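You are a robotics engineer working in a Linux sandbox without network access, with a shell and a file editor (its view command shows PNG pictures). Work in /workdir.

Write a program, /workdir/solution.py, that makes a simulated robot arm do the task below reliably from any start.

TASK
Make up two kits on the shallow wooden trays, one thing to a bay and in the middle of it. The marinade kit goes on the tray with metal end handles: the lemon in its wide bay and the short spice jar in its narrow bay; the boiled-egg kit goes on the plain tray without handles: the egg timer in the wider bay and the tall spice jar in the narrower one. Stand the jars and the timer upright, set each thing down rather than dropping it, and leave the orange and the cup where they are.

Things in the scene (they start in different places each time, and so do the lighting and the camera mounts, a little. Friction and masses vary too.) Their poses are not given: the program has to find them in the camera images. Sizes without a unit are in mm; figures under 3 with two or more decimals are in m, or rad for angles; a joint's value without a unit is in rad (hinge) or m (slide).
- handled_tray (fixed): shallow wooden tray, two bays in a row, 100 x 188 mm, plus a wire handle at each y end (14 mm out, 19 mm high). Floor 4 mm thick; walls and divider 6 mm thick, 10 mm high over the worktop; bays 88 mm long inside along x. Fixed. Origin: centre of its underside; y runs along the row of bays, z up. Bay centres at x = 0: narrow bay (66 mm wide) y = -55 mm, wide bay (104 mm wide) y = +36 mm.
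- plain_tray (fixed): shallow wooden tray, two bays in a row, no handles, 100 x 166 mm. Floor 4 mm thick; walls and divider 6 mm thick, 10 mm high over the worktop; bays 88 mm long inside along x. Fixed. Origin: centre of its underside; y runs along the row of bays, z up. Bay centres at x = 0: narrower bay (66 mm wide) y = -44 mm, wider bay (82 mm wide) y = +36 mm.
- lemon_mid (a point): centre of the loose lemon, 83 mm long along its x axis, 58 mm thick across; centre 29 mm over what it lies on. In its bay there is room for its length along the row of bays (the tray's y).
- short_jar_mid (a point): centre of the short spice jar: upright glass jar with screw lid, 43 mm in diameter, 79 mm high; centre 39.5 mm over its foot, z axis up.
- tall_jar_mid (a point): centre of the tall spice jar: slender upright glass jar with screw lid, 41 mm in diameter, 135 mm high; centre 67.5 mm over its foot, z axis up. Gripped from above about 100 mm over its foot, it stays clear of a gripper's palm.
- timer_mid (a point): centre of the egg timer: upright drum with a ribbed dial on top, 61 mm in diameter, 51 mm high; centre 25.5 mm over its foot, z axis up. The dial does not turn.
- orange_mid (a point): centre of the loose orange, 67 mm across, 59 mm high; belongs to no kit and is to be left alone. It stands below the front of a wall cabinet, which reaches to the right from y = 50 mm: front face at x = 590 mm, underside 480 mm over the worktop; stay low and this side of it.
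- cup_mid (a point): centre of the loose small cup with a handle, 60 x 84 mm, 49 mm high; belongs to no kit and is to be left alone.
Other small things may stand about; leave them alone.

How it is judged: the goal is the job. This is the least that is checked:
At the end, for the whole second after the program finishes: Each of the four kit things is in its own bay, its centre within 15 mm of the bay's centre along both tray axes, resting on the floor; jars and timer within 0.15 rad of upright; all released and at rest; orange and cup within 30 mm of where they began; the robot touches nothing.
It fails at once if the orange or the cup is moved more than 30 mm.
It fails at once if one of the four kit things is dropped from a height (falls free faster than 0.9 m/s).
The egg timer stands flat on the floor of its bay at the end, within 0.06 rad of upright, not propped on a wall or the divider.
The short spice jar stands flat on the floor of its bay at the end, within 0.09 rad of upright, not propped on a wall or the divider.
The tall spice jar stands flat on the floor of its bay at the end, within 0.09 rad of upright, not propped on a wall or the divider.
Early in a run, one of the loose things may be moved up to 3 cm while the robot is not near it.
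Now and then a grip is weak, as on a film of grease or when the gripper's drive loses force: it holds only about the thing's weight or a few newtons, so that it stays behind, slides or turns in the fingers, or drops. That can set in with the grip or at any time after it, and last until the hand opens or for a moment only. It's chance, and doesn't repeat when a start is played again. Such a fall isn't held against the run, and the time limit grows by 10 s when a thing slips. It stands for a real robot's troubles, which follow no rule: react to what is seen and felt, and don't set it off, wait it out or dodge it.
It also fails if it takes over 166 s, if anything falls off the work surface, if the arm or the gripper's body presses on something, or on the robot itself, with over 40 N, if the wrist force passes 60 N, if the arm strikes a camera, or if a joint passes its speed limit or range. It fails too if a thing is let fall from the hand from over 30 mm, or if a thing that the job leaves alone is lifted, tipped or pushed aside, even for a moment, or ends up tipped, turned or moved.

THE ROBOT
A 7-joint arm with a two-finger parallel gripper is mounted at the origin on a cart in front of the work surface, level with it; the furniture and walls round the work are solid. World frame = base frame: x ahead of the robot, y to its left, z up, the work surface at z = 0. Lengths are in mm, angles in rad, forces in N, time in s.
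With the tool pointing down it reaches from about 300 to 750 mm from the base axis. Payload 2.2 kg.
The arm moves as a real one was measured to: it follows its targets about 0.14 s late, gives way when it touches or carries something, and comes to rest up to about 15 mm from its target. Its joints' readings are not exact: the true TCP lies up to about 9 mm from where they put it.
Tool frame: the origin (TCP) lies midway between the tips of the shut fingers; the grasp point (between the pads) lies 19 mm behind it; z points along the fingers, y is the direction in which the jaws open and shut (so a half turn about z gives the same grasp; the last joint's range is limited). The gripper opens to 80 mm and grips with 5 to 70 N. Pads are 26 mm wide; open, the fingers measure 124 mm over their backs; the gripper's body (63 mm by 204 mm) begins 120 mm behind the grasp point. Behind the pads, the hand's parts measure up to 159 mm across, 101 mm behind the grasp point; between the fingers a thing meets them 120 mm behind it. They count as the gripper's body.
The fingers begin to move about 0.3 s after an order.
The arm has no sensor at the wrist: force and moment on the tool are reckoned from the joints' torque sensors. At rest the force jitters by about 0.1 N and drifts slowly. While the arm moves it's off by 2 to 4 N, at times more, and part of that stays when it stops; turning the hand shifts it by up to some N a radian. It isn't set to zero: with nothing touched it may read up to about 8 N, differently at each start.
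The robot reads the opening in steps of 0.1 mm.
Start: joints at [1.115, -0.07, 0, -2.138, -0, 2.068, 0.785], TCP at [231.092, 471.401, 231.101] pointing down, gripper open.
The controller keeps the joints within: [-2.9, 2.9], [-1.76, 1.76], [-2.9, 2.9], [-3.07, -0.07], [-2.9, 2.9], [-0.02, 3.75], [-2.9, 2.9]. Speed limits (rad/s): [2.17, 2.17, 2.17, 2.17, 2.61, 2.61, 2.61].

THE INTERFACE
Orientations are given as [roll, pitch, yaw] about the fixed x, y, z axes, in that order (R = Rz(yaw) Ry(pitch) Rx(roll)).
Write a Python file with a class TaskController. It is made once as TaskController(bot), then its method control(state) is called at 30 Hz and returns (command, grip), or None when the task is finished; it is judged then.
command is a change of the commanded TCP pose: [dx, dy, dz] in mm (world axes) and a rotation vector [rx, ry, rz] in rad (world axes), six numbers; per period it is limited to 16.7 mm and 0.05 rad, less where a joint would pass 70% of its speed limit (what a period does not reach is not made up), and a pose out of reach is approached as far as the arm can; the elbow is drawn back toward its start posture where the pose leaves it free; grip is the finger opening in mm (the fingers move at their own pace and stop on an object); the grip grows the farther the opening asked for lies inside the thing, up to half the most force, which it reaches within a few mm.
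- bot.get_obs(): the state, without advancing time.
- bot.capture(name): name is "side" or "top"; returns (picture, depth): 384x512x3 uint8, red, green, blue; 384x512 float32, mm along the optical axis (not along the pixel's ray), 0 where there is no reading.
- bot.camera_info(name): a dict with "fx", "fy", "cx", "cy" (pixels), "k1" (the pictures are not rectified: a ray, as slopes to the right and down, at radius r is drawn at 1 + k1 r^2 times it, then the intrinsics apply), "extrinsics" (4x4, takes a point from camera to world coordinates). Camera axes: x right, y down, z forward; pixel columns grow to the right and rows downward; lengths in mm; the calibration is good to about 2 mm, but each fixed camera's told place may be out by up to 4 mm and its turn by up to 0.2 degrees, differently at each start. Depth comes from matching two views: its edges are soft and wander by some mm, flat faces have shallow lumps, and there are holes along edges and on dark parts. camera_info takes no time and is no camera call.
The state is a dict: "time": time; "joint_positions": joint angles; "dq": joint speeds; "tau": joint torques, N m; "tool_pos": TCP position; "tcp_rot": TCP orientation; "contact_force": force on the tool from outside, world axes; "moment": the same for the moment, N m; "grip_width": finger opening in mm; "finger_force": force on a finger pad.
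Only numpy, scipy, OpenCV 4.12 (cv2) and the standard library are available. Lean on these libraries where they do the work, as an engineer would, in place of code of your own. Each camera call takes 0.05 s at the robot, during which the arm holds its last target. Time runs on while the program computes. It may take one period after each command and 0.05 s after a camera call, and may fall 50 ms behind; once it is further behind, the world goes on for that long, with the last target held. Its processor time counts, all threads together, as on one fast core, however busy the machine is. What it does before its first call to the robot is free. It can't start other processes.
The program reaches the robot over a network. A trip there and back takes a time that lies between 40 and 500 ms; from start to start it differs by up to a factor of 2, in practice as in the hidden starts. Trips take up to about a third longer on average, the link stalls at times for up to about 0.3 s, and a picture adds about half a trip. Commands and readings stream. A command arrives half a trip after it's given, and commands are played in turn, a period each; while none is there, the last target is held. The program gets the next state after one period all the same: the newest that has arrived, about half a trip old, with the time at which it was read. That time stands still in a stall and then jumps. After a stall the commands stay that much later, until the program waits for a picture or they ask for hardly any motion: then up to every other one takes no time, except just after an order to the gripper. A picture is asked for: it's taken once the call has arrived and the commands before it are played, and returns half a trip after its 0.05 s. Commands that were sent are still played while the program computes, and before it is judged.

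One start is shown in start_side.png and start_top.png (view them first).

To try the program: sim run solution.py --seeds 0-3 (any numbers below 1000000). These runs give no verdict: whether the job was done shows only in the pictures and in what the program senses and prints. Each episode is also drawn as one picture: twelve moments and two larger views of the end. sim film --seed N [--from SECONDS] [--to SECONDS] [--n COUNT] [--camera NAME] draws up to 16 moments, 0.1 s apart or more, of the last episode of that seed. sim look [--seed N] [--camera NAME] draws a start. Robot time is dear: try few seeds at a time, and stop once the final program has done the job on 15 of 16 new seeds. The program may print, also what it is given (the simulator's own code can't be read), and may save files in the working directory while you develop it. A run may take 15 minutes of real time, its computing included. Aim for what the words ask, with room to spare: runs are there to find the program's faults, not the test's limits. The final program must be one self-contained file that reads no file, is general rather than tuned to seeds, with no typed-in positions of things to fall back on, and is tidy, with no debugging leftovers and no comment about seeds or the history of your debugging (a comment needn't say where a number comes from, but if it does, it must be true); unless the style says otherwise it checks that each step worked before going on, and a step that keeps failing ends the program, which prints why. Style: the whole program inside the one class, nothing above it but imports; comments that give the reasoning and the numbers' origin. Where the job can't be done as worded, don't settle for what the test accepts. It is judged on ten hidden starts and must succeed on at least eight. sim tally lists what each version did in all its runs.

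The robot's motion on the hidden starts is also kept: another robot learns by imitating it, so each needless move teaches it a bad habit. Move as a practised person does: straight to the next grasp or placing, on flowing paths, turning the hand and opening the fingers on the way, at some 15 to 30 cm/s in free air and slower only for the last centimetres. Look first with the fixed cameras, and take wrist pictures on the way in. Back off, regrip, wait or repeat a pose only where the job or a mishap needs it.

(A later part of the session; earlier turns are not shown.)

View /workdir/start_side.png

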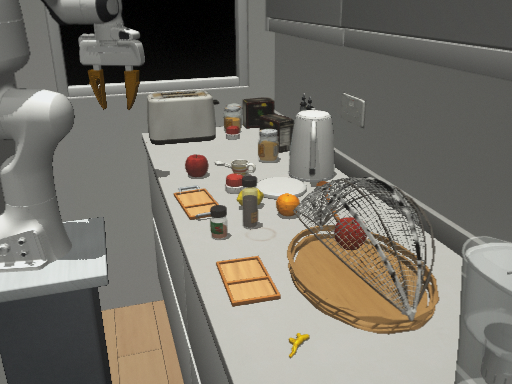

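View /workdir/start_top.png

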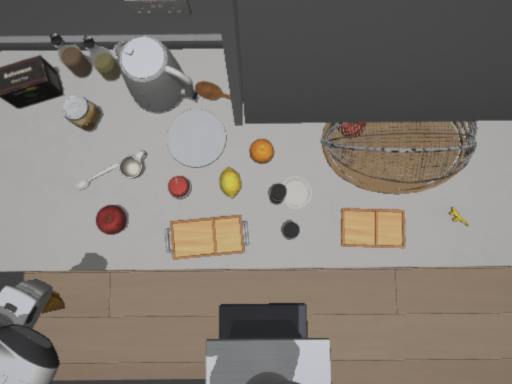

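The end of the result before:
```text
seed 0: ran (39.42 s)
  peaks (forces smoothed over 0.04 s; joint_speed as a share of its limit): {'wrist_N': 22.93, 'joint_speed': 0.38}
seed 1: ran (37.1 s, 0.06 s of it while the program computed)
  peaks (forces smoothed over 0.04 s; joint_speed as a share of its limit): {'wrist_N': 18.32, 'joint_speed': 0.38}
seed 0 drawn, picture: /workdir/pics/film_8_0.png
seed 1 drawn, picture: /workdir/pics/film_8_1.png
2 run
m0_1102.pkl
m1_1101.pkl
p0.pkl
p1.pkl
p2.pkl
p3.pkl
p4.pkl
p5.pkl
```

```bash
cd /workdir; cat > an.py <<'E'
import numpy as np, cv2, pickle, glob, sys
np.set_printoptions(precision=1,suppress=True,linewidth=170)
d=pickle.load(open(glob.glob('data/m0*')[0],'rb'))
for i,(st,c,g) in enumerate(d['log']):
    if i%4==0: print(i,round(st['time'],2),c[:3],st['tool_pos']-c[:3],np.array([(st['tcp_rot'][0]%(2*np.pi)-np.pi),st['tcp_rot'][1],st['tcp_rot'][2]-c[3]])*1000,st['contact_force'],g,st['grip_width'])
E
python3 an.py
```

View /workdir/pics/film_8_0.png

```text
0 0.0 [231.3 471.2 231.1] [ 0.2  0.2 -0.2] [ 0.   0.3 -1. ] [-0.4 -2.4 -0.4] 80 80.497
4 0.71 [235.5 467.1 230. ] [-4.1  4.3  0.9] [ 0.1  0.3 -8.9] [-0.5 -2.3 -0.5] 80 80.497
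8 0.85 [244.9 458.  227.7] [-13.4  13.4   3.2] [  0.1   0.3 -26. ] [-0.6 -2.4 -0.2] 80 80.497
12 0.98 [258.5 444.8 224.4] [-25.8  25.9   6.4] [  0.2   0.5 -52.9] [-1.4 -0.7  0.7] 80 80.497
16 1.12 [275.7 428.2 220.2] [-38.6  38.8   9.2] [  1.    3.7 -77.6] [ 0.3 -0.5 -0.8] 80 80.194
20 1.23 [295.6 408.8 215.3] [-50.9  51.5  11.2] [  2.4   8.9 -99.9] [-1.4 -0.6  1.3] 80 79.992
24 1.37 [317.6 387.5 209.9] [-56.4  60.1  10.9] [   5.1   13.2 -114.3] [-0.7 -0.3  1.2] 80 79.992
28 1.52 [340.8 365.  204.2] [-57.1  64.4   9.4] [   9.    15.5 -122.5] [ 0.6 -1.1 -0.3] 80 79.992
32 1.62 [364.4 342.1 198.4] [-63.3  71.6  10.5] [  12.1   15.5 -138.2] [ 0.4 -1.1  0.2] 80 79.992
36 1.78 [387.8 319.4 192.6] [-60.6  69.   10.2] [  13.7   13.8 -135.5] [ 0.1 -0.1 -0.3] 80 79.992
40 1.91 [410.1 297.8 187.1] [-61.2  68.9  10.9] [  14.2   11.5 -137.2] [ 0.8 -1.2  0.6] 80 79.992
44 2.05 [430.7 277.9 182.1] [-57.6  62.8  11.3] [  14.5    7.1 -129.6] [ 2.  -1.  -1.7] 80 79.992
48 2.17 [448.6 260.5 177.7] [-55.7  57.4  13. ] [  14.1    1.4 -123. ] [ 1.  -0.1 -2.1] 80 79.992
52 2.31 [463.2 246.3 174.1] [-50.4  48.5  14. ] [  11.4   -3.7 -109.1] [ 0.7 -0.3 -0.8] 80 79.992
56 2.45 [473.7 236.2 171.6] [-42.5  36.7  11.4] [  7.7  -4.9 -89.6] [ 2.1  0.3 -1.3] 80 79.992
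60 2.58 [479.3 230.7 170.2] [-34.   24.3   6.7] [  4.9  -2.5 -66.9] [ 2.   0.5 -1.2] 80 79.992
64 2.71 [480. 230. 170.] [-22.8  11.5   2.8] [  2.9   1.5 -42.9] [ 1.4  2.1 -0.5] 80 79.992
68 2.85 [480. 230. 170.] [-12.1   0.7   0.1] [  1.1   6.1 -22.9] [ 1.6 -0.  -0. ] 80 79.992
72 2.98 [480. 230. 170.] [-6.3 -4.6 -1.3] [  0.7   9.3 -14.5] [ 1.   0.3 -0.3] 80 79.992
76 3.11 [480. 230. 170.] [-4.8 -5.  -1.7] [  0.4  10.4 -11.7] [ 1.3  1.2 -0.2] 80 79.992
80 3.25 [480. 230. 170.] [-5.2 -3.5 -1.6] [ 0.  10.3 -8.8] [ 2.6  1.  -0.8] 80 79.992
84 4.06 [480.  227.2 170. ] [-5.3 -0.3 -1.6] [ 0.  10.  -8.1] [ 1.4  2.1 -1.3] 80 79.992
88 4.17 [480.  208.1 170. ] [-5.3 18.9 -1.6] [ 0.  10.  -8.1] [ 1.5  2.2 -1.4] 80 79.992
92 4.33 [480.  177.6 170. ] [-5.2 49.  -1.6] [ 0.  10.  -8.4] [ 0.5  2.7 -1.5] 80 79.992
96 4.46 [480.  144.1 170. ] [-2.8 77.5 -1.6] [ 0.2 10.  -8. ] [ 1.3  1.2 -0.3] 80 79.992
100 4.58 [480.  115.8 170. ] [ 2.5 89.7 -3.1] [ 3.7 11.4 -8. ] [0.6 1.7 0.2] 80 79.992
104 4.73 [480.  100.7 170. ] [ 7.4 72.8 -6.7] [ 13.6  12.6 -12.2] [ 2.8  1.8 -0.7] 80 79.992
108 4.86 [480. 100. 170.] [ 8.9 43.9 -7.6] [ 18.7   9.2 -15.5] [ 3.1 -0.1 -1.4] 80 79.992
112 4.99 [480. 100. 170.] [ 8.5 15.8 -6.6] [ 19.8   5.1 -18.5] [ 2.4 -0.7 -0.4] 80 79.992
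116 5.12 [480. 100. 170.] [ 6.5  1.6 -5.1] [ 19.1   0.2 -20.9] [3.  0.8 1. ] 80 79.992
120 5.27 [480. 100. 170.] [ 4.8  0.7 -4.4] [ 17.9  -2.  -19.1] [2.1 2.1 0. ] 80 79.992
124 5.38 [480. 100. 170.] [ 4.   3.3 -4.6] [ 17.5  -1.5 -13.5] [2.  0.8 0.1] 80 79.992
128 6.21 [480. 100. 170.] [ 3.8  3.7 -4.6] [16.6  0.9 -3.3] [ 0.4 -0.1  0.3] 80 79.992
132 6.33 [480. 100. 170.] [ 3.8  3.7 -4.6] [16.6  0.9 32.3] [0.3 0.1 0.2] 80 79.992
136 6.44 [480. 100. 170.] [ 3.8  3.7 -4.6] [16.5  0.9 92.5] [0.4 0.2 0.3] 80 79.992
140 6.58 [480. 100. 170.] [ 3.9  3.2 -4.6] [ 16.4   1.4 172.2] [ 1.5  0.8 -0. ] 80 79.992
144 6.74 [480. 100. 170.] [ 4.1  1.9 -4.6] [ 16.1   2.7 235.2] [ 1.8  0.1 -0.3] 80 79.992
148 6.87 [480. 100. 170.] [ 4.2  1.6 -4.5] [ 15.6   4.3 291.1] [ 2.5  1.7 -0.9] 80 79.992
152 7.0 [480. 100. 170.] [ 4.2  1.7 -4.5] [ 14.9   6.3 335.3] [ 3.5 -0.3  0.4] 80 79.992
156 7.14 [480. 100. 170.] [ 4.1  1.7 -4.4] [ 13.6   8.6 363.5] [-0.  -0.9 -0.1] 80 79.992
160 7.28 [480. 100. 170.] [ 4.1  1.6 -4.4] [ 12.   10.7 385.2] [ 0.8 -1.  -0.2] 80 79.992
164 7.41 [480. 100. 170.] [ 4.2  1.4 -4.4] [ 10.   12.7 396.3] [-1.  -1.2  0.3] 80 79.992
168 7.53 [480. 100. 170.] [ 4.2  1.3 -4.4] [  7.7  14.4 405.4] [-1.1 -1.5 -1. ] 80 79.992
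172 7.67 [480. 100. 170.] [ 4.2  1.1 -4.3] [  4.9  15.7 387.9] [-0.8 -2.  -0.3] 80 79.992
176 7.78 [480. 100. 170.] [ 4.2  0.9 -4.3] [  2.6  16.4 393.2] [-1.9 -2.8  0.3] 80 79.992
180 7.9 [480. 100. 170.] [ 4.3  0.8 -4.3] [  0.1  16.8 378.5] [-2.8 -2.6 -0.6] 80 79.992
184 8.07 [480. 100. 170.] [ 4.3  0.5 -4.3] [ -3.4  16.7 306.7] [-4.8 -1.4  0.7] 80 79.992
188 8.21 [480. 100. 170.] [ 4.3  0.3 -4.2] [ -5.9  16.3 249.8] [-4.3 -1.2 -0.6] 80 79.992
192 8.32 [480. 100. 170.] [ 4.4  0.2 -4.2] [ -7.8  15.7 200.9] [-4.  -2.6  0. ] 80 79.992
196 8.47 [480. 100. 170.] [ 4.4 -0.  -4.2] [ -9.5  14.9 125.2] [-6.6 -1.6  0.4] 80 79.992
200 8.61 [480. 100. 170.] [ 4.4 -0.2 -4.2] [-10.8  14.3  65.1] [-6.4 -0.7 -0.1] 80 79.992
204 8.72 [480. 100. 170.] [ 4.4 -0.3 -4.2] [-11.4  13.9  36.6] [-6.4 -1.6 -0.8] 80 79.992
208 8.86 [480. 100. 170.] [ 4.5 -0.5 -4.2] [-11.7  13.7  24.7] [-6.6 -1.1  0.8] 80 79.992
212 8.98 [480. 100. 170.] [ 4.5 -0.7 -4.2] [-11.9  13.6  21.6] [-6.9 -1.  -0.1] 80 79.992
216 9.14 [480.   99.2 170. ] [ 4.6  0.  -4.2] [-12.   13.6  20.6] [-6.5 -1.7  0.1] 80 79.992
220 9.97 [480.   82.8 170. ] [ 4.6 16.3 -4.2] [-12.3  13.5  20.4] [-6.7 -1.6  0.2] 80 79.992
224 10.09 [480.   52.8 170. ] [ 4.6 46.3 -4.2] [-12.3  13.5  20.3] [-6.6 -1.4  0.2] 80 79.992
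228 10.22 [480.  19. 170.] [ 4.7 77.5 -4.6] [-12.4  14.2  14.9] [-5.3 -1.7 -1.4] 80 79.992
232 10.37 [480.   -8.6 170. ] [ 5.5 87.8 -5.9] [-11.5  16.8   0.3] [-4.9  0.   0.1] 80 79.992
236 10.48 [480. -20. 170.] [ 6.6 72.3 -6.3] [-8.3 18.5 -5.4] [-5.3 -0.1  1.9] 80 79.992
240 10.61 [480. -20. 170.] [ 6.9 39.5 -6. ] [ -3.7  18.8 -10.6] [-3.8 -3.5 -1.9] 80 79.992
244 10.76 [480. -20. 170.] [ 6.1  8.3 -5.4] [  0.6  18.  -15.5] [-5.7 -3.9 -1.2] 80 79.992
248 10.88 [480. -20. 170.] [ 5.4 -1.3 -5.1] [  1.6  17.6 -17.3] [-4.3 -1.9 -0.3] 80 79.992
252 11.03 [480. -20. 170.] [ 5.1 -0.4 -5.3] [  1.4  17.8 -14.2] [-4.6 -0.6 -0.8] 80 79.992
256 11.16 [480. -20. 170.] [ 5.1  1.7 -5.4] [ 1.  17.8 -9.8] [-5.2 -2.2 -0.9] 80 79.992
260 11.97 [480. -20. 170.] [ 5.1  2.2 -5.3] [ -0.3  17.7 -23.1] [-5.4 -4.  -1.1] 80 79.992
264 12.07 [480. -20. 170.] [ 5.1  2.2 -5.3] [ -0.3  17.7 -65.2] [-5.4 -4.1 -1.1] 80 79.992
268 12.23 [480. -20. 170.] [ 5.1  2.3 -5.3] [  -0.4   17.8 -127.2] [-6.3 -2.9 -0.5] 80 79.992
272 12.37 [480. -20. 170.] [ 5.1  2.4 -5.3] [  -0.2   17.8 -188.5] [-6.4 -3.2 -0.4] 80 79.992
276 12.51 [480. -20. 170.] [ 5.1  2.3 -5.3] [   0.4   17.8 -246.7] [-5.9 -1.6  1.9] 80 79.992
280 12.63 [480. -20. 170.] [ 5.1  2.1 -5.3] [   1.4   17.7 -299.6] [-6.  -1.1  1. ] 80 79.992
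284 12.77 [480. -20. 170.] [ 5.1  2.  -5.3] [   3.    17.5 -338.1] [-6.5 -2.2 -0.5] 80 79.992
288 12.91 [480. -20. 170.] [ 5.1  2.  -5.3] [   4.9   17.1 -359.4] [-3.2 -3.3 -1.5] 80 79.992
292 13.03 [480. -20. 170.] [ 5.1  2.  -5.3] [   6.7   16.5 -384.5] [-3.4 -3.4  0.6] 80 79.992
296 13.16 [480. -20. 170.] [ 5.1  2.  -5.3] [   8.5   15.6 -405.9] [-4.4 -3.6 -0.6] 80 79.992
300 13.31 [480. -20. 170.] [ 5.1  2.  -5.3] [  10.7   14.2 -390. ] [-2.3 -2.2 -0.7] 80 79.992
304 13.43 [480. -20. 170.] [ 5.1  2.  -5.3] [  12.3   12.8 -386.6] [-0.7 -1.3  0.3] 80 79.992
308 13.57 [480. -20. 170.] [ 5.1  2.  -5.3] [  14.    10.9 -356.3] [-1.5 -3.2 -1.8] 80 79.992
312 13.7 [480. -20. 170.] [ 5.1  2.  -5.3] [  15.2    9.2 -331.8] [ 0.1 -1.3 -1.9] 80 79.992
316 13.82 [480. -20. 170.] [ 5.1  2.  -5.3] [  16.1    7.4 -296.1] [ 1.4  0.1 -1.6] 80 79.992
320 13.95 [480. -20. 170.] [ 5.1  2.  -5.3] [  16.8    5.7 -248.4] [ 0.5 -0.6 -0.9] 80 79.992
324 14.1 [480. -20. 170.] [ 5.1  2.  -5.3] [  17.3    3.9 -172. ] [ 1.1 -0.3 -1.1] 80 79.992
328 14.23 [480. -20. 170.] [ 5.1  2.  -5.3] [  17.6    2.7 -102. ] [ 2.3  1.  -0.4] 80 79.992
332 14.35 [480. -20. 170.] [ 5.1  2.  -5.3] [ 17.7   1.8 -55.5] [ 1.1 -0.3 -0.4] 80 79.992
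336 14.48 [480. -20. 170.] [ 5.1  2.  -5.3] [ 17.7   1.3 -25.9] [ 0.5  0.3 -1.9] 80 79.992
340 14.63 [480. -20. 170.] [ 5.1  2.  -5.3] [ 17.7   1.1 -15.9] [ 1.7  1.5 -1.4] 80 79.992
344 14.76 [480. -20. 170.] [ 5.1  2.1 -5.3] [ 17.7   1.2 -13.4] [ 1.8  1.2 -1.1] 80 79.992
348 15.53 [479.5 -21.3 170. ] [ 5.6  3.2 -5.3] [ 17.7   2.6 -11.7] [ 1.6  0.6 -1.4] 80 79.992
352 15.72 [475.7 -30.7 170. ] [ 9.4 12.7 -5.3] [ 17.7   2.6 -11.7] [ 1.5  0.5 -1.4] 80 79.992
356 15.82 [468.8 -48.  170. ] [16.3 29.9 -5.3] [ 17.7   2.6 -11.6] [ 1.3  0.8 -1.6] 80 79.992
360 15.97 [459.4 -71.4 170. ] [24.6 50.2 -5.7] [ 18.6   2.3 -10.6] [ 0.5  0.8 -0.7] 80 79.992
364 16.11 [448.4 -99.1 170. ] [32.1 67.8 -6.2] [20.1  1.  -9.8] [ 2.6  1.  -0. ] 80 79.992
368 16.24 [ 436.2 -129.4  170. ] [37.6 79.4 -6.4] [ 21.1  -3.  -11. ] [ 2.1  2.2 -0.5] 80 79.992
372 16.37 [ 423.8 -160.6  170. ] [41.5 87.2 -6.1] [ 20.9  -6.6 -12.9] [ 1.9 -0.1 -0.2] 80 79.992
376 16.48 [ 411.6 -190.9  170. ] [43.9 92.  -5.7] [ 20.3  -7.6 -13.7] [ 2.6  0.6 -2.4] 80 79.992
380 16.62 [ 400.6 -218.6  170. ] [41.5 86.3 -5.2] [ 19.1  -8.5 -14.4] [1.5 1.3 0.2] 80 79.992
384 16.77 [ 391.2 -242.   170. ] [36.7 76.  -4.8] [ 17.4  -9.6 -15. ] [ 2.4  0.2 -1.7] 80 79.992
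388 16.9 [ 384.3 -259.3  170. ] [30.8 63.4 -4.7] [ 15.3 -10.8 -15.5] [ 2.3  0.9 -1.1] 80 79.992
392 17.02 [ 380.5 -268.7  170. ] [22.9 48.4 -5. ] [ 12.4 -12.2 -15.7] [ 2.6 -0.4  0.5] 80 79.992
396 17.18 [ 380. -270.  170.] [10.6 25.7 -5.1] [  7.8 -14.  -15.6] [ 1.3  1.9 -1.3] 80 79.992
400 17.29 [ 380. -270.  170.] [ 4.2 14.7 -5.1] [  5.4 -14.1 -15.4] [ 1.5 -1.1 -0.5] 80 79.992
404 17.43 [ 380. -270.  170.] [-0.5  7.  -4.9] [  3.9 -13.5 -15.1] [ 1.8  0.  -0.3] 80 79.992
408 17.57 [ 380. -270.  170.] [-1.4  5.4 -4.7] [  3.9 -12.5 -14.3] [ 1.8  0.6 -0.4] 80 79.992
412 17.71 [ 380. -270.  170.] [-0.8  6.  -4.4] [  4.6 -10.2 -11.7] [ 1.4  1.6 -1.5] 80 79.992
416 18.55 [ 380.  -270.   166.9] [-1.2  4.8 -0.4] [ 7.  -3.  -9.5] [1.4 0.1 0.1] 80 79.992
420 18.69 [ 380.  -270.   146.2] [-1.2  4.8 20.4] [ 7.  -3.  -9.5] [1.5 0.1 0.1] 80 79.992
424 18.81 [ 380.  -270.   114.3] [-1.2  4.8 52.3] [ 7.  -2.8 -9.4] [ 1.5  0.2 -0. ] 80 79.992
428 18.96 [ 380.  -270.    81.1] [ 0.3  3.1 82.6] [ 2.2  2.5 -8. ] [ 2.6 -1.2  2. ] 80 79.992
432 19.08 [ 380.  -270.    56.6] [ 1.4  1.5 90.5] [-3.6  9.5 -6. ] [ 2.3 -0.3  1.7] 80 79.992
436 19.21 [ 380. -270.   50.] [ 1.2  1.9 67.6] [-5.  10.6 -4.7] [ 1.5  0.4 -0.3] 80 79.992
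440 19.34 [ 380. -270.   50.] [-0.2  2.7 33. ] [ 1.3  8.9 -3.7] [ 2.9  1.7 -0.8] 80 79.992
444 19.48 [ 380. -270.   50.] [-1.6  2.8  5.8] [11.7  7.4 -3. ] [ 2.6 -0.5 -1.2] 80 79.992
448 19.62 [ 380. -270.   50.] [-3.   3.  -4.6] [18.9  6.2 -2.9] [ 1.7  0.6 -0.8] 80 79.992
452 19.75 [ 380. -270.   50.] [-2.9  2.7 -5. ] [18.2  6.2 -3.5] [ 0.5  0.  -0.6] 80 79.992
456 19.88 [ 380. -270.   50.] [-2.8  2.5 -5. ] [17.6  6.  -4.1] [ 0.8 -0.5 -0.9] 30 79.992
460 20.71 [ 380. -270.   50.] [-2.6  2.8 -5.2] [16.6  4.7 -4.4] [ 0.9 -0.9 -0.8] 30 79.992
464 20.82 [ 380. -270.   50.] [-2.6  2.8 -5.1] [16.6  4.7 -4.4] [ 0.8 -0.9 -0.8] 30 79.992
468 20.94 [ 380. -270.   50.] [-2.6  2.9 -5.2] [16.5  4.5 -4.3] [ 0.8 -0.6 -1. ] 30 79.992
472 21.11 [ 380. -270.   50.] [-2.5  3.  -5.2] [16.2  4.1 -4.3] [ 1.1 -1.2 -0.9] 30 77.871
476 21.24 [ 380. -270.   50.] [-2.5  3.  -5.2] [16.   3.7 -4.5] [ 1.6 -1.2 -1. ] 30 65.953
480 21.38 [ 380. -270.   50.] [-2.4  3.1 -5.3] [15.7  3.3 -4.7] [ 1.3 -1.1 -0.9] 30 52.722
484 21.51 [ 380. -270.   50.] [-2.4  3.1 -5.3] [15.5  2.9 -4.7] [ 1.2 -0.7 -0.7] 30 39.39
488 21.63 [ 380. -270.   50.] [-2.3  3.2 -5.3] [15.2  2.6 -4.8] [ 1.5 -0.8 -0.5] 30 30.906
492 22.46 [ 380.  -270.    48.4] [-2.2  3.4 -3.8] [14.5  1.5 -5.1] [ 1.2 -0.7 -0.4] 30 29.997
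496 22.59 [ 380.  -270.    45.2] [-2.2  3.4 -0.6] [14.5  1.5 -5.1] [ 1.2 -0.6 -0.3] 30 29.997
500 22.73 [ 380. -270.   42.] [-2.1  3.4  2.7] [14.2  1.7 -5. ] [ 1.6 -0.3 -0.4] 30 29.997
504 22.86 [ 380.  -270.    38.8] [-1.6  3.2  6. ] [12.7  2.4 -4.9] [2.3 0.  0.2] 30 29.997
508 22.99 [ 380.  -270.    35.6] [-1.   2.9  9.3] [10.8  3.3 -4.9] [1.5 0.8 0.5] 30 29.997
512 23.13 [ 380.  -270.    32.4] [-0.5  2.5 11.7] [ 9.2  4.4 -4.9] [1.3 1.1 0.7] 30 29.997
516 23.27 [ 380.  -270.    29.2] [-0.3  2.2 12.3] [ 9.   4.9 -4.9] [ 2.9  0.7 -0.1] 30 29.997
520 23.4 [ 380. -270.   26.] [-0.3  2.1 11.9] [ 9.6  5.1 -4.7] [ 2.1  0.1 -0.7] 30 29.997
524 23.52 [ 380.  -270.    22.8] [-0.3  2.  11.7] [10.2  5.3 -4.5] [ 2.2  1.6 -0.4] 30 29.997
528 23.66 [ 380.  -270.    19.6] [-0.3  2.  11.6] [10.6  5.4 -4.3] [ 2.3  0.9 -0.5] 30 29.997
532 23.8 [ 380.  -270.    16.4] [-0.3  1.9 11.5] [10.7  5.7 -4.2] [ 2.6 -0.1 -0.7] 30 29.997
536 23.91 [ 380.  -270.    13.2] [-0.2  1.8 12.2] [10.8  5.8 -4.1] [ 2.5  0.9 -1.1] 30 29.997
540 24.06 [ 380. -270.   10.] [-0.2  1.8 11.9] [10.9  6.  -4. ] [ 1.4 -0.  -2. ] 30 29.997
544 24.2 [ 380.  -270.     6.8] [-0.3  1.7 11.8] [11.1  6.2 -3.8] [1.6 1.  0.1] 30 29.997
548 24.32 [ 380.  -270.     3.6] [-0.3  1.7 12.1] [11.1  6.3 -3.7] [1.3 0.8 0.2] 30 29.997
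552 24.47 [ 380.  -270.     0.4] [-0.4  1.7 11.9] [11.2  6.4 -3.6] [ 1.1  0.1 -1.1] 30 29.997
556 24.59 [ 380.  -270.    -2.8] [-0.2  1.6 13.5] [10.4  6.8 -3.6] [1.3 1.9 6. ] 30 29.997
560 24.72 [ 380. -270.   -6.] [-0.1  1.6 16.7] [10.1  6.6 -3.8] [1.  2.3 6.4] 30 29.997
564 24.87 [ 380.  -270.    -9.2] [-0.1  1.5 19.7] [ 9.6  6.5 -4.1] [0.7 1.7 8. ] 30 29.997
568 24.98 [ 380.  -270.   -12.4] [ 0.   1.5 22.6] [ 9.3  6.4 -4.3] [ 0.3  2.4 10. ] 30 29.997
572 25.12 [ 380. -270.  -14.] [ 0.1  1.5 24. ] [ 8.8  6.3 -4.5] [ 0.   3.2 12.7] 30 29.997
576 25.25 [ 380. -270.  -14.] [ 0.1  1.4 23.8] [ 8.   6.5 -4.7] [-0.8  4.1 15.2] 30 29.997
580 25.4 [ 380. -270.  -14.] [ 0.1  1.4 23.5] [ 7.1  6.8 -4.9] [-1.4  4.2 17. ] 30 30.098
584 25.53 [ 380. -270.  -14.] [ 0.1  1.4 23.5] [ 6.9  6.6 -5.1] [-1.3  4.3 17.1] 30 30.098
588 26.33 [ 380.  -270.    -9.7] [ 0.2  1.4 19.2] [ 6.5  6.  -5.6] [-1.2  4.4 17.4] 30 30.098
592 26.47 [ 380.  -270.     7.3] [0.2 1.4 2.2] [ 6.5  6.  -5.6] [-1.3  4.3 17.3] 30 30.098
596 26.6 [ 380.  -270.    33.7] [  0.1   1.4 -24.2] [ 6.4  6.  -5.6] [-1.2  4.4 17.4] 30 30.098
600 26.73 [ 380.  -270.    65.5] [  0.2   1.4 -55.3] [ 6.3  6.  -5.7] [-0.6  2.7 10.9] 30 30.098
604 26.8 [ 380.  -270.    98.7] [  0.    1.5 -87.3] [ 6.9  5.4 -5.8] [1.3 0.5 2.6] 30 29.997
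608 26.98 [ 380.  -270.   129.6] [   0.9    1.8 -105.3] [11.7  0.3 -5.4] [ 0.6  0.8 -3.2] 30 29.997
612 27.12 [ 380. -270.  154.] [   3.9    0.6 -108.8] [ 6.9  1.  -5.5] [ 2.7 -0.2 -1.8] 30 29.997
616 27.26 [ 380.  -270.   168.1] [  4.    1.2 -99.7] [ 9.  -3.4 -6. ] [ 2.   0.1 -1.7] 30 29.997
620 27.39 [ 380.  -269.1  170. ] [  4.9   0.3 -70.4] [ 8.3 -6.3 -6.4] [ 1.7  0.9 -1.6] 80 29.997
624 27.53 [ 379.8 -262.4  170. ] [  5.7  -6.3 -36.7] [ 2.9 -5.8 -6.5] [ 1.   0.4 -0.4] 80 29.997
628 27.67 [ 379.5 -249.6  170. ] [  5.7 -18.6 -13.5] [-3.1 -3.7 -6.4] [2.3 0.2 1. ] 80 29.997
632 27.78 [ 379.1 -231.6  170. ] [  5.6 -36.1  -4.3] [-7.1 -1.6 -6.2] [1.3 0.9 0.7] 80 29.997
636 27.92 [ 378.5 -209.   170. ] [  6.2 -56.6  -3.3] [-5.1 -2.3 -2.4] [ 1.7  0.9 -1.8] 80 29.997
640 28.07 [ 377.9 -182.8  170. ] [  8.2 -76.5  -4.7] [ 0.6 -3.5  9.4] [ 3.  -1.4 -0.7] 80 36.158
644 28.2 [ 377.2 -153.6  170. ] [  9.3 -94.3  -6.8] [ 7.4 -3.3 13.8] [ 3.3  0.1 -1.8] 80 48.985
648 28.33 [ 376.5 -122.2  170. ] [   9.8 -108.    -7.6] [12.8 -0.9 15.3] [ 1.8 -1.4 -0.6] 80 62.31700000000001
652 28.47 [375.7 -89.3 170. ] [  10.9 -115.9   -7.1] [14.3 -0.7 16.1] [ 3.7 -0.3  0.3] 80 75.649
656 28.6 [374.9 -55.8 170. ] [  11.9 -120.    -6.3] [14.4 -1.2 16.9] [ 4.1 -1.2 -1.3] 80 79.689
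660 28.73 [374.1 -22.4 170. ] [  12.3 -121.4   -5.6] [14.2 -1.6 17.4] [ 2.6  0.1 -0.8] 80 79.992
664 28.86 [373.3  10.2 170. ] [  12.3 -122.6   -5.1] [14.  -1.8 17.5] [0.7 1.7 0.1] 80 79.992
668 29.0 [372.6  41.1 170. ] [  11.9 -117.1   -4.8] [13.5 -1.5 17.5] [2.8 1.6 0.2] 80 79.992
672 29.12 [371.9  69.7 170. ] [  11.4 -113.5   -4.5] [12.7 -0.7 17.4] [ 2.2  1.9 -1.5] 80 79.992
676 29.26 [371.3  95.  170. ] [  10.7 -105.2   -4.2] [11.3  0.6 17.3] [ 1.7  0.8 -0. ] 80 79.992
680 29.4 [370.8 116.5 170. ] [  9.8 -92.5  -4. ] [ 9.5  2.1 17.3] [ 1.5  1.3 -2.7] 80 79.992
684 29.52 [370.4 133.3 170. ] [  7.7 -83.4  -4.8] [10.   3.6 17. ] [ 2.5  0.4 -0.2] 80 79.992
688 29.67 [370.1 144.6 170. ] [  2.9 -65.9  -6.1] [11.4  7.6 16.5] [ 4.2  1.5 -1.2] 80 79.992
692 29.79 [370.  149.8 170. ] [ -0.1 -50.8  -5.3] [ 8.1 11.7 16.1] [ 2.4  0.8 -0.8] 80 79.992
696 29.93 [370.  150.  163.4] [ -1.8 -33.3   3.8] [ 1.  15.  15.6] [2.1 1.6 0.6] 80 79.992
700 30.07 [370.  150.  138.9] [ -3.2 -18.9  30.7] [-5.1 14.7 14.5] [0.3 1.2 0.4] 80 79.992
704 30.19 [370.  150.  105.7] [ -4.2 -10.2  64.6] [-5.8 12.6 13.7] [ 2.7  1.5 -1.4] 80 79.992
708 30.33 [370.  150.   73.8] [-4.1 -5.1 94.9] [-5.7  7.7 12.4] [0.6 1.2 0.1] 80 79.992
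712 30.46 [370.  150.   53.1] [ -0.5  -2.  106.9] [-11.   -1.7   9.4] [2.7 1.5 0.7] 80 79.992
716 30.58 [370. 150.  50.] [ 2.3 -1.7 87.1] [-16.3  -5.    7. ] [2.3 0.4 0.6] 80 79.992
720 30.72 [370. 150.  50.] [ 2.2 -3.1 53.1] [-15.3  -2.8   6.2] [ 1.8  0.8 -0.5] 80 79.992
724 30.86 [370. 150.  50.] [-0.  -3.6 19.7] [-5.5 -2.1  6.3] [ 2.9 -0.6 -0.8] 80 79.992
728 31.0 [370. 150.  50.] [-2.4 -2.9  0.2] [ 9.4 -5.7  5.5] [ 1.7  0.3 -1.4] 80 79.992
732 31.12 [370. 150.  50.] [-3.4 -3.  -4.1] [14.7 -6.8  5.4] [ 1.8  1.1 -1.3] 80 79.992
736 32.03 [370.2 150.   50. ] [-3.3 -1.6 -3.3] [12.6 -7.6  6.2] [ 0.6  0.  -0.7] 80 79.992
740 32.15 [371.5 150.   50. ] [-4.6 -1.6 -3.3] [12.6 -7.6  6.2] [ 0.5  0.  -0.6] 80 79.992
744 32.29 [372.8 150.   50. ] [-5.8 -1.7 -3.3] [12.5 -7.4  6.3] [ 0.7 -0.1 -0.4] 80 79.992
748 32.42 [373. 150.  50.] [-5.8 -2.  -3.1] [12.  -6.9  6.4] [0.3 1.  0.1] 80 79.992
752 32.56 [373. 150.  50.] [-4.7 -2.3 -2.6] [10.3 -6.7  6.4] [ 0.3  0.3 -0.8] 80 79.992
756 32.69 [373.8 150.   50. ] [-4.4 -2.4 -2. ] [ 8.6 -6.9  6.3] [0.3 0.2 0.3] 80 79.992
760 32.83 [375.2 150.   50. ] [-5.6 -2.4 -1.7] [ 8.1 -7.   6.3] [ 0.2  0.6 -0.1] 80 79.992
764 32.97 [376. 150.  50.] [-6.2 -2.3 -1.6] [ 7.7 -6.9  6.4] [0.3 0.5 0.5] 80 79.992
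768 33.1 [376. 150.  50.] [-5.4 -2.4 -1.1] [ 6.4 -6.9  6.6] [-0.5  0.3 -0.8] 80 79.992
772 33.23 [376.  150.2  50. ] [-4.2 -2.8 -0.5] [ 4.5 -7.2  6.5] [0.2 0.5 0.2] 80 79.992
776 33.37 [376.  151.5  50. ] [-3.5 -4.1 -0.1] [ 3.5 -7.6  6.4] [0.9 0.  0. ] 80 79.992
780 33.5 [376.  152.8  50. ] [-3.5 -5.4 -0. ] [ 3.4 -7.7  6.3] [ 0.5  0.1 -0.4] 80 79.992
784 33.63 [376. 153.  50.] [-3.6 -5.1  0.1] [ 3.2 -7.7  6.3] [ 0.4 -0.5 -0.3] 80 79.992
788 33.76 [376. 153.  50.] [-3.7 -4.   0.3] [ 2.7 -7.8  6.3] [ 1.6  0.1 -0.5] 80 79.992
792 33.88 [376.  153.8  50. ] [-3.8 -3.7  0.5] [ 2.1 -7.9  6.5] [ 1.1  0.6 -1.3] 80 79.992
796 33.99 [376.  155.2  50. ] [-3.8 -4.6  0.6] [ 1.9 -8.1  6.7] [ 1.7 -0.3 -1.1] 80 79.992
800 34.16 [376. 156.  50.] [-3.7 -5.4  0.7] [ 1.8 -8.2  6.5] [ 1.7 -0.2 -1.2] 80 79.992
804 34.3 [376. 156.  50.] [-3.7 -4.7  0.9] [ 1.3 -8.3  6.3] [ 1.7 -1.  -0.4] 80 79.992
808 34.42 [376.  156.   50.2] [-3.8 -3.4  0.9] [ 0.7 -8.5  6.4] [ 0.8 -0.6  0.1] 80 79.992
812 34.57 [376.  156.   51.5] [-3.9 -2.5 -0.3] [ 0.4 -8.7  6.6] [ 1.2 -0.2  0.4] 80 79.992
816 34.7 [376.  156.   52.8] [-3.8 -2.5 -1.6] [ 0.5 -8.8  6.6] [ 1.  -0.5  0.5] 80 79.992
820 34.83 [376. 156.  53.] [-3.6 -2.5 -1.7] [ 0.2 -9.2  6.5] [ 1.9 -0.4 -0.1] 80 79.992
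824 34.96 [376. 156.  53.] [-3.  -2.3 -1.3] [-0.6 -9.9  6.5] [ 1.7 -0.3  0.1] 80 79.992
828 35.1 [376.  156.   53.8] [-2.4 -1.9 -1.7] [ -1.6 -10.6   6.5] [1.4 0.5 0.6] 80 79.992
832 35.23 [376.  156.   55.2] [-2.3 -1.8 -3. ] [ -1.9 -10.8   6.6] [1.3 0.8 0.9] 80 79.992
836 35.37 [376. 156.  56.] [-2.2 -1.8 -3.7] [ -1.9 -10.9   6.6] [0.8 0.5 0.6] 80 79.992
840 35.5 [376. 156.  56.] [-1.8 -1.5 -3.4] [ -2.5 -11.4   6.6] [0.8 0.6 0.5] 80 79.992
```

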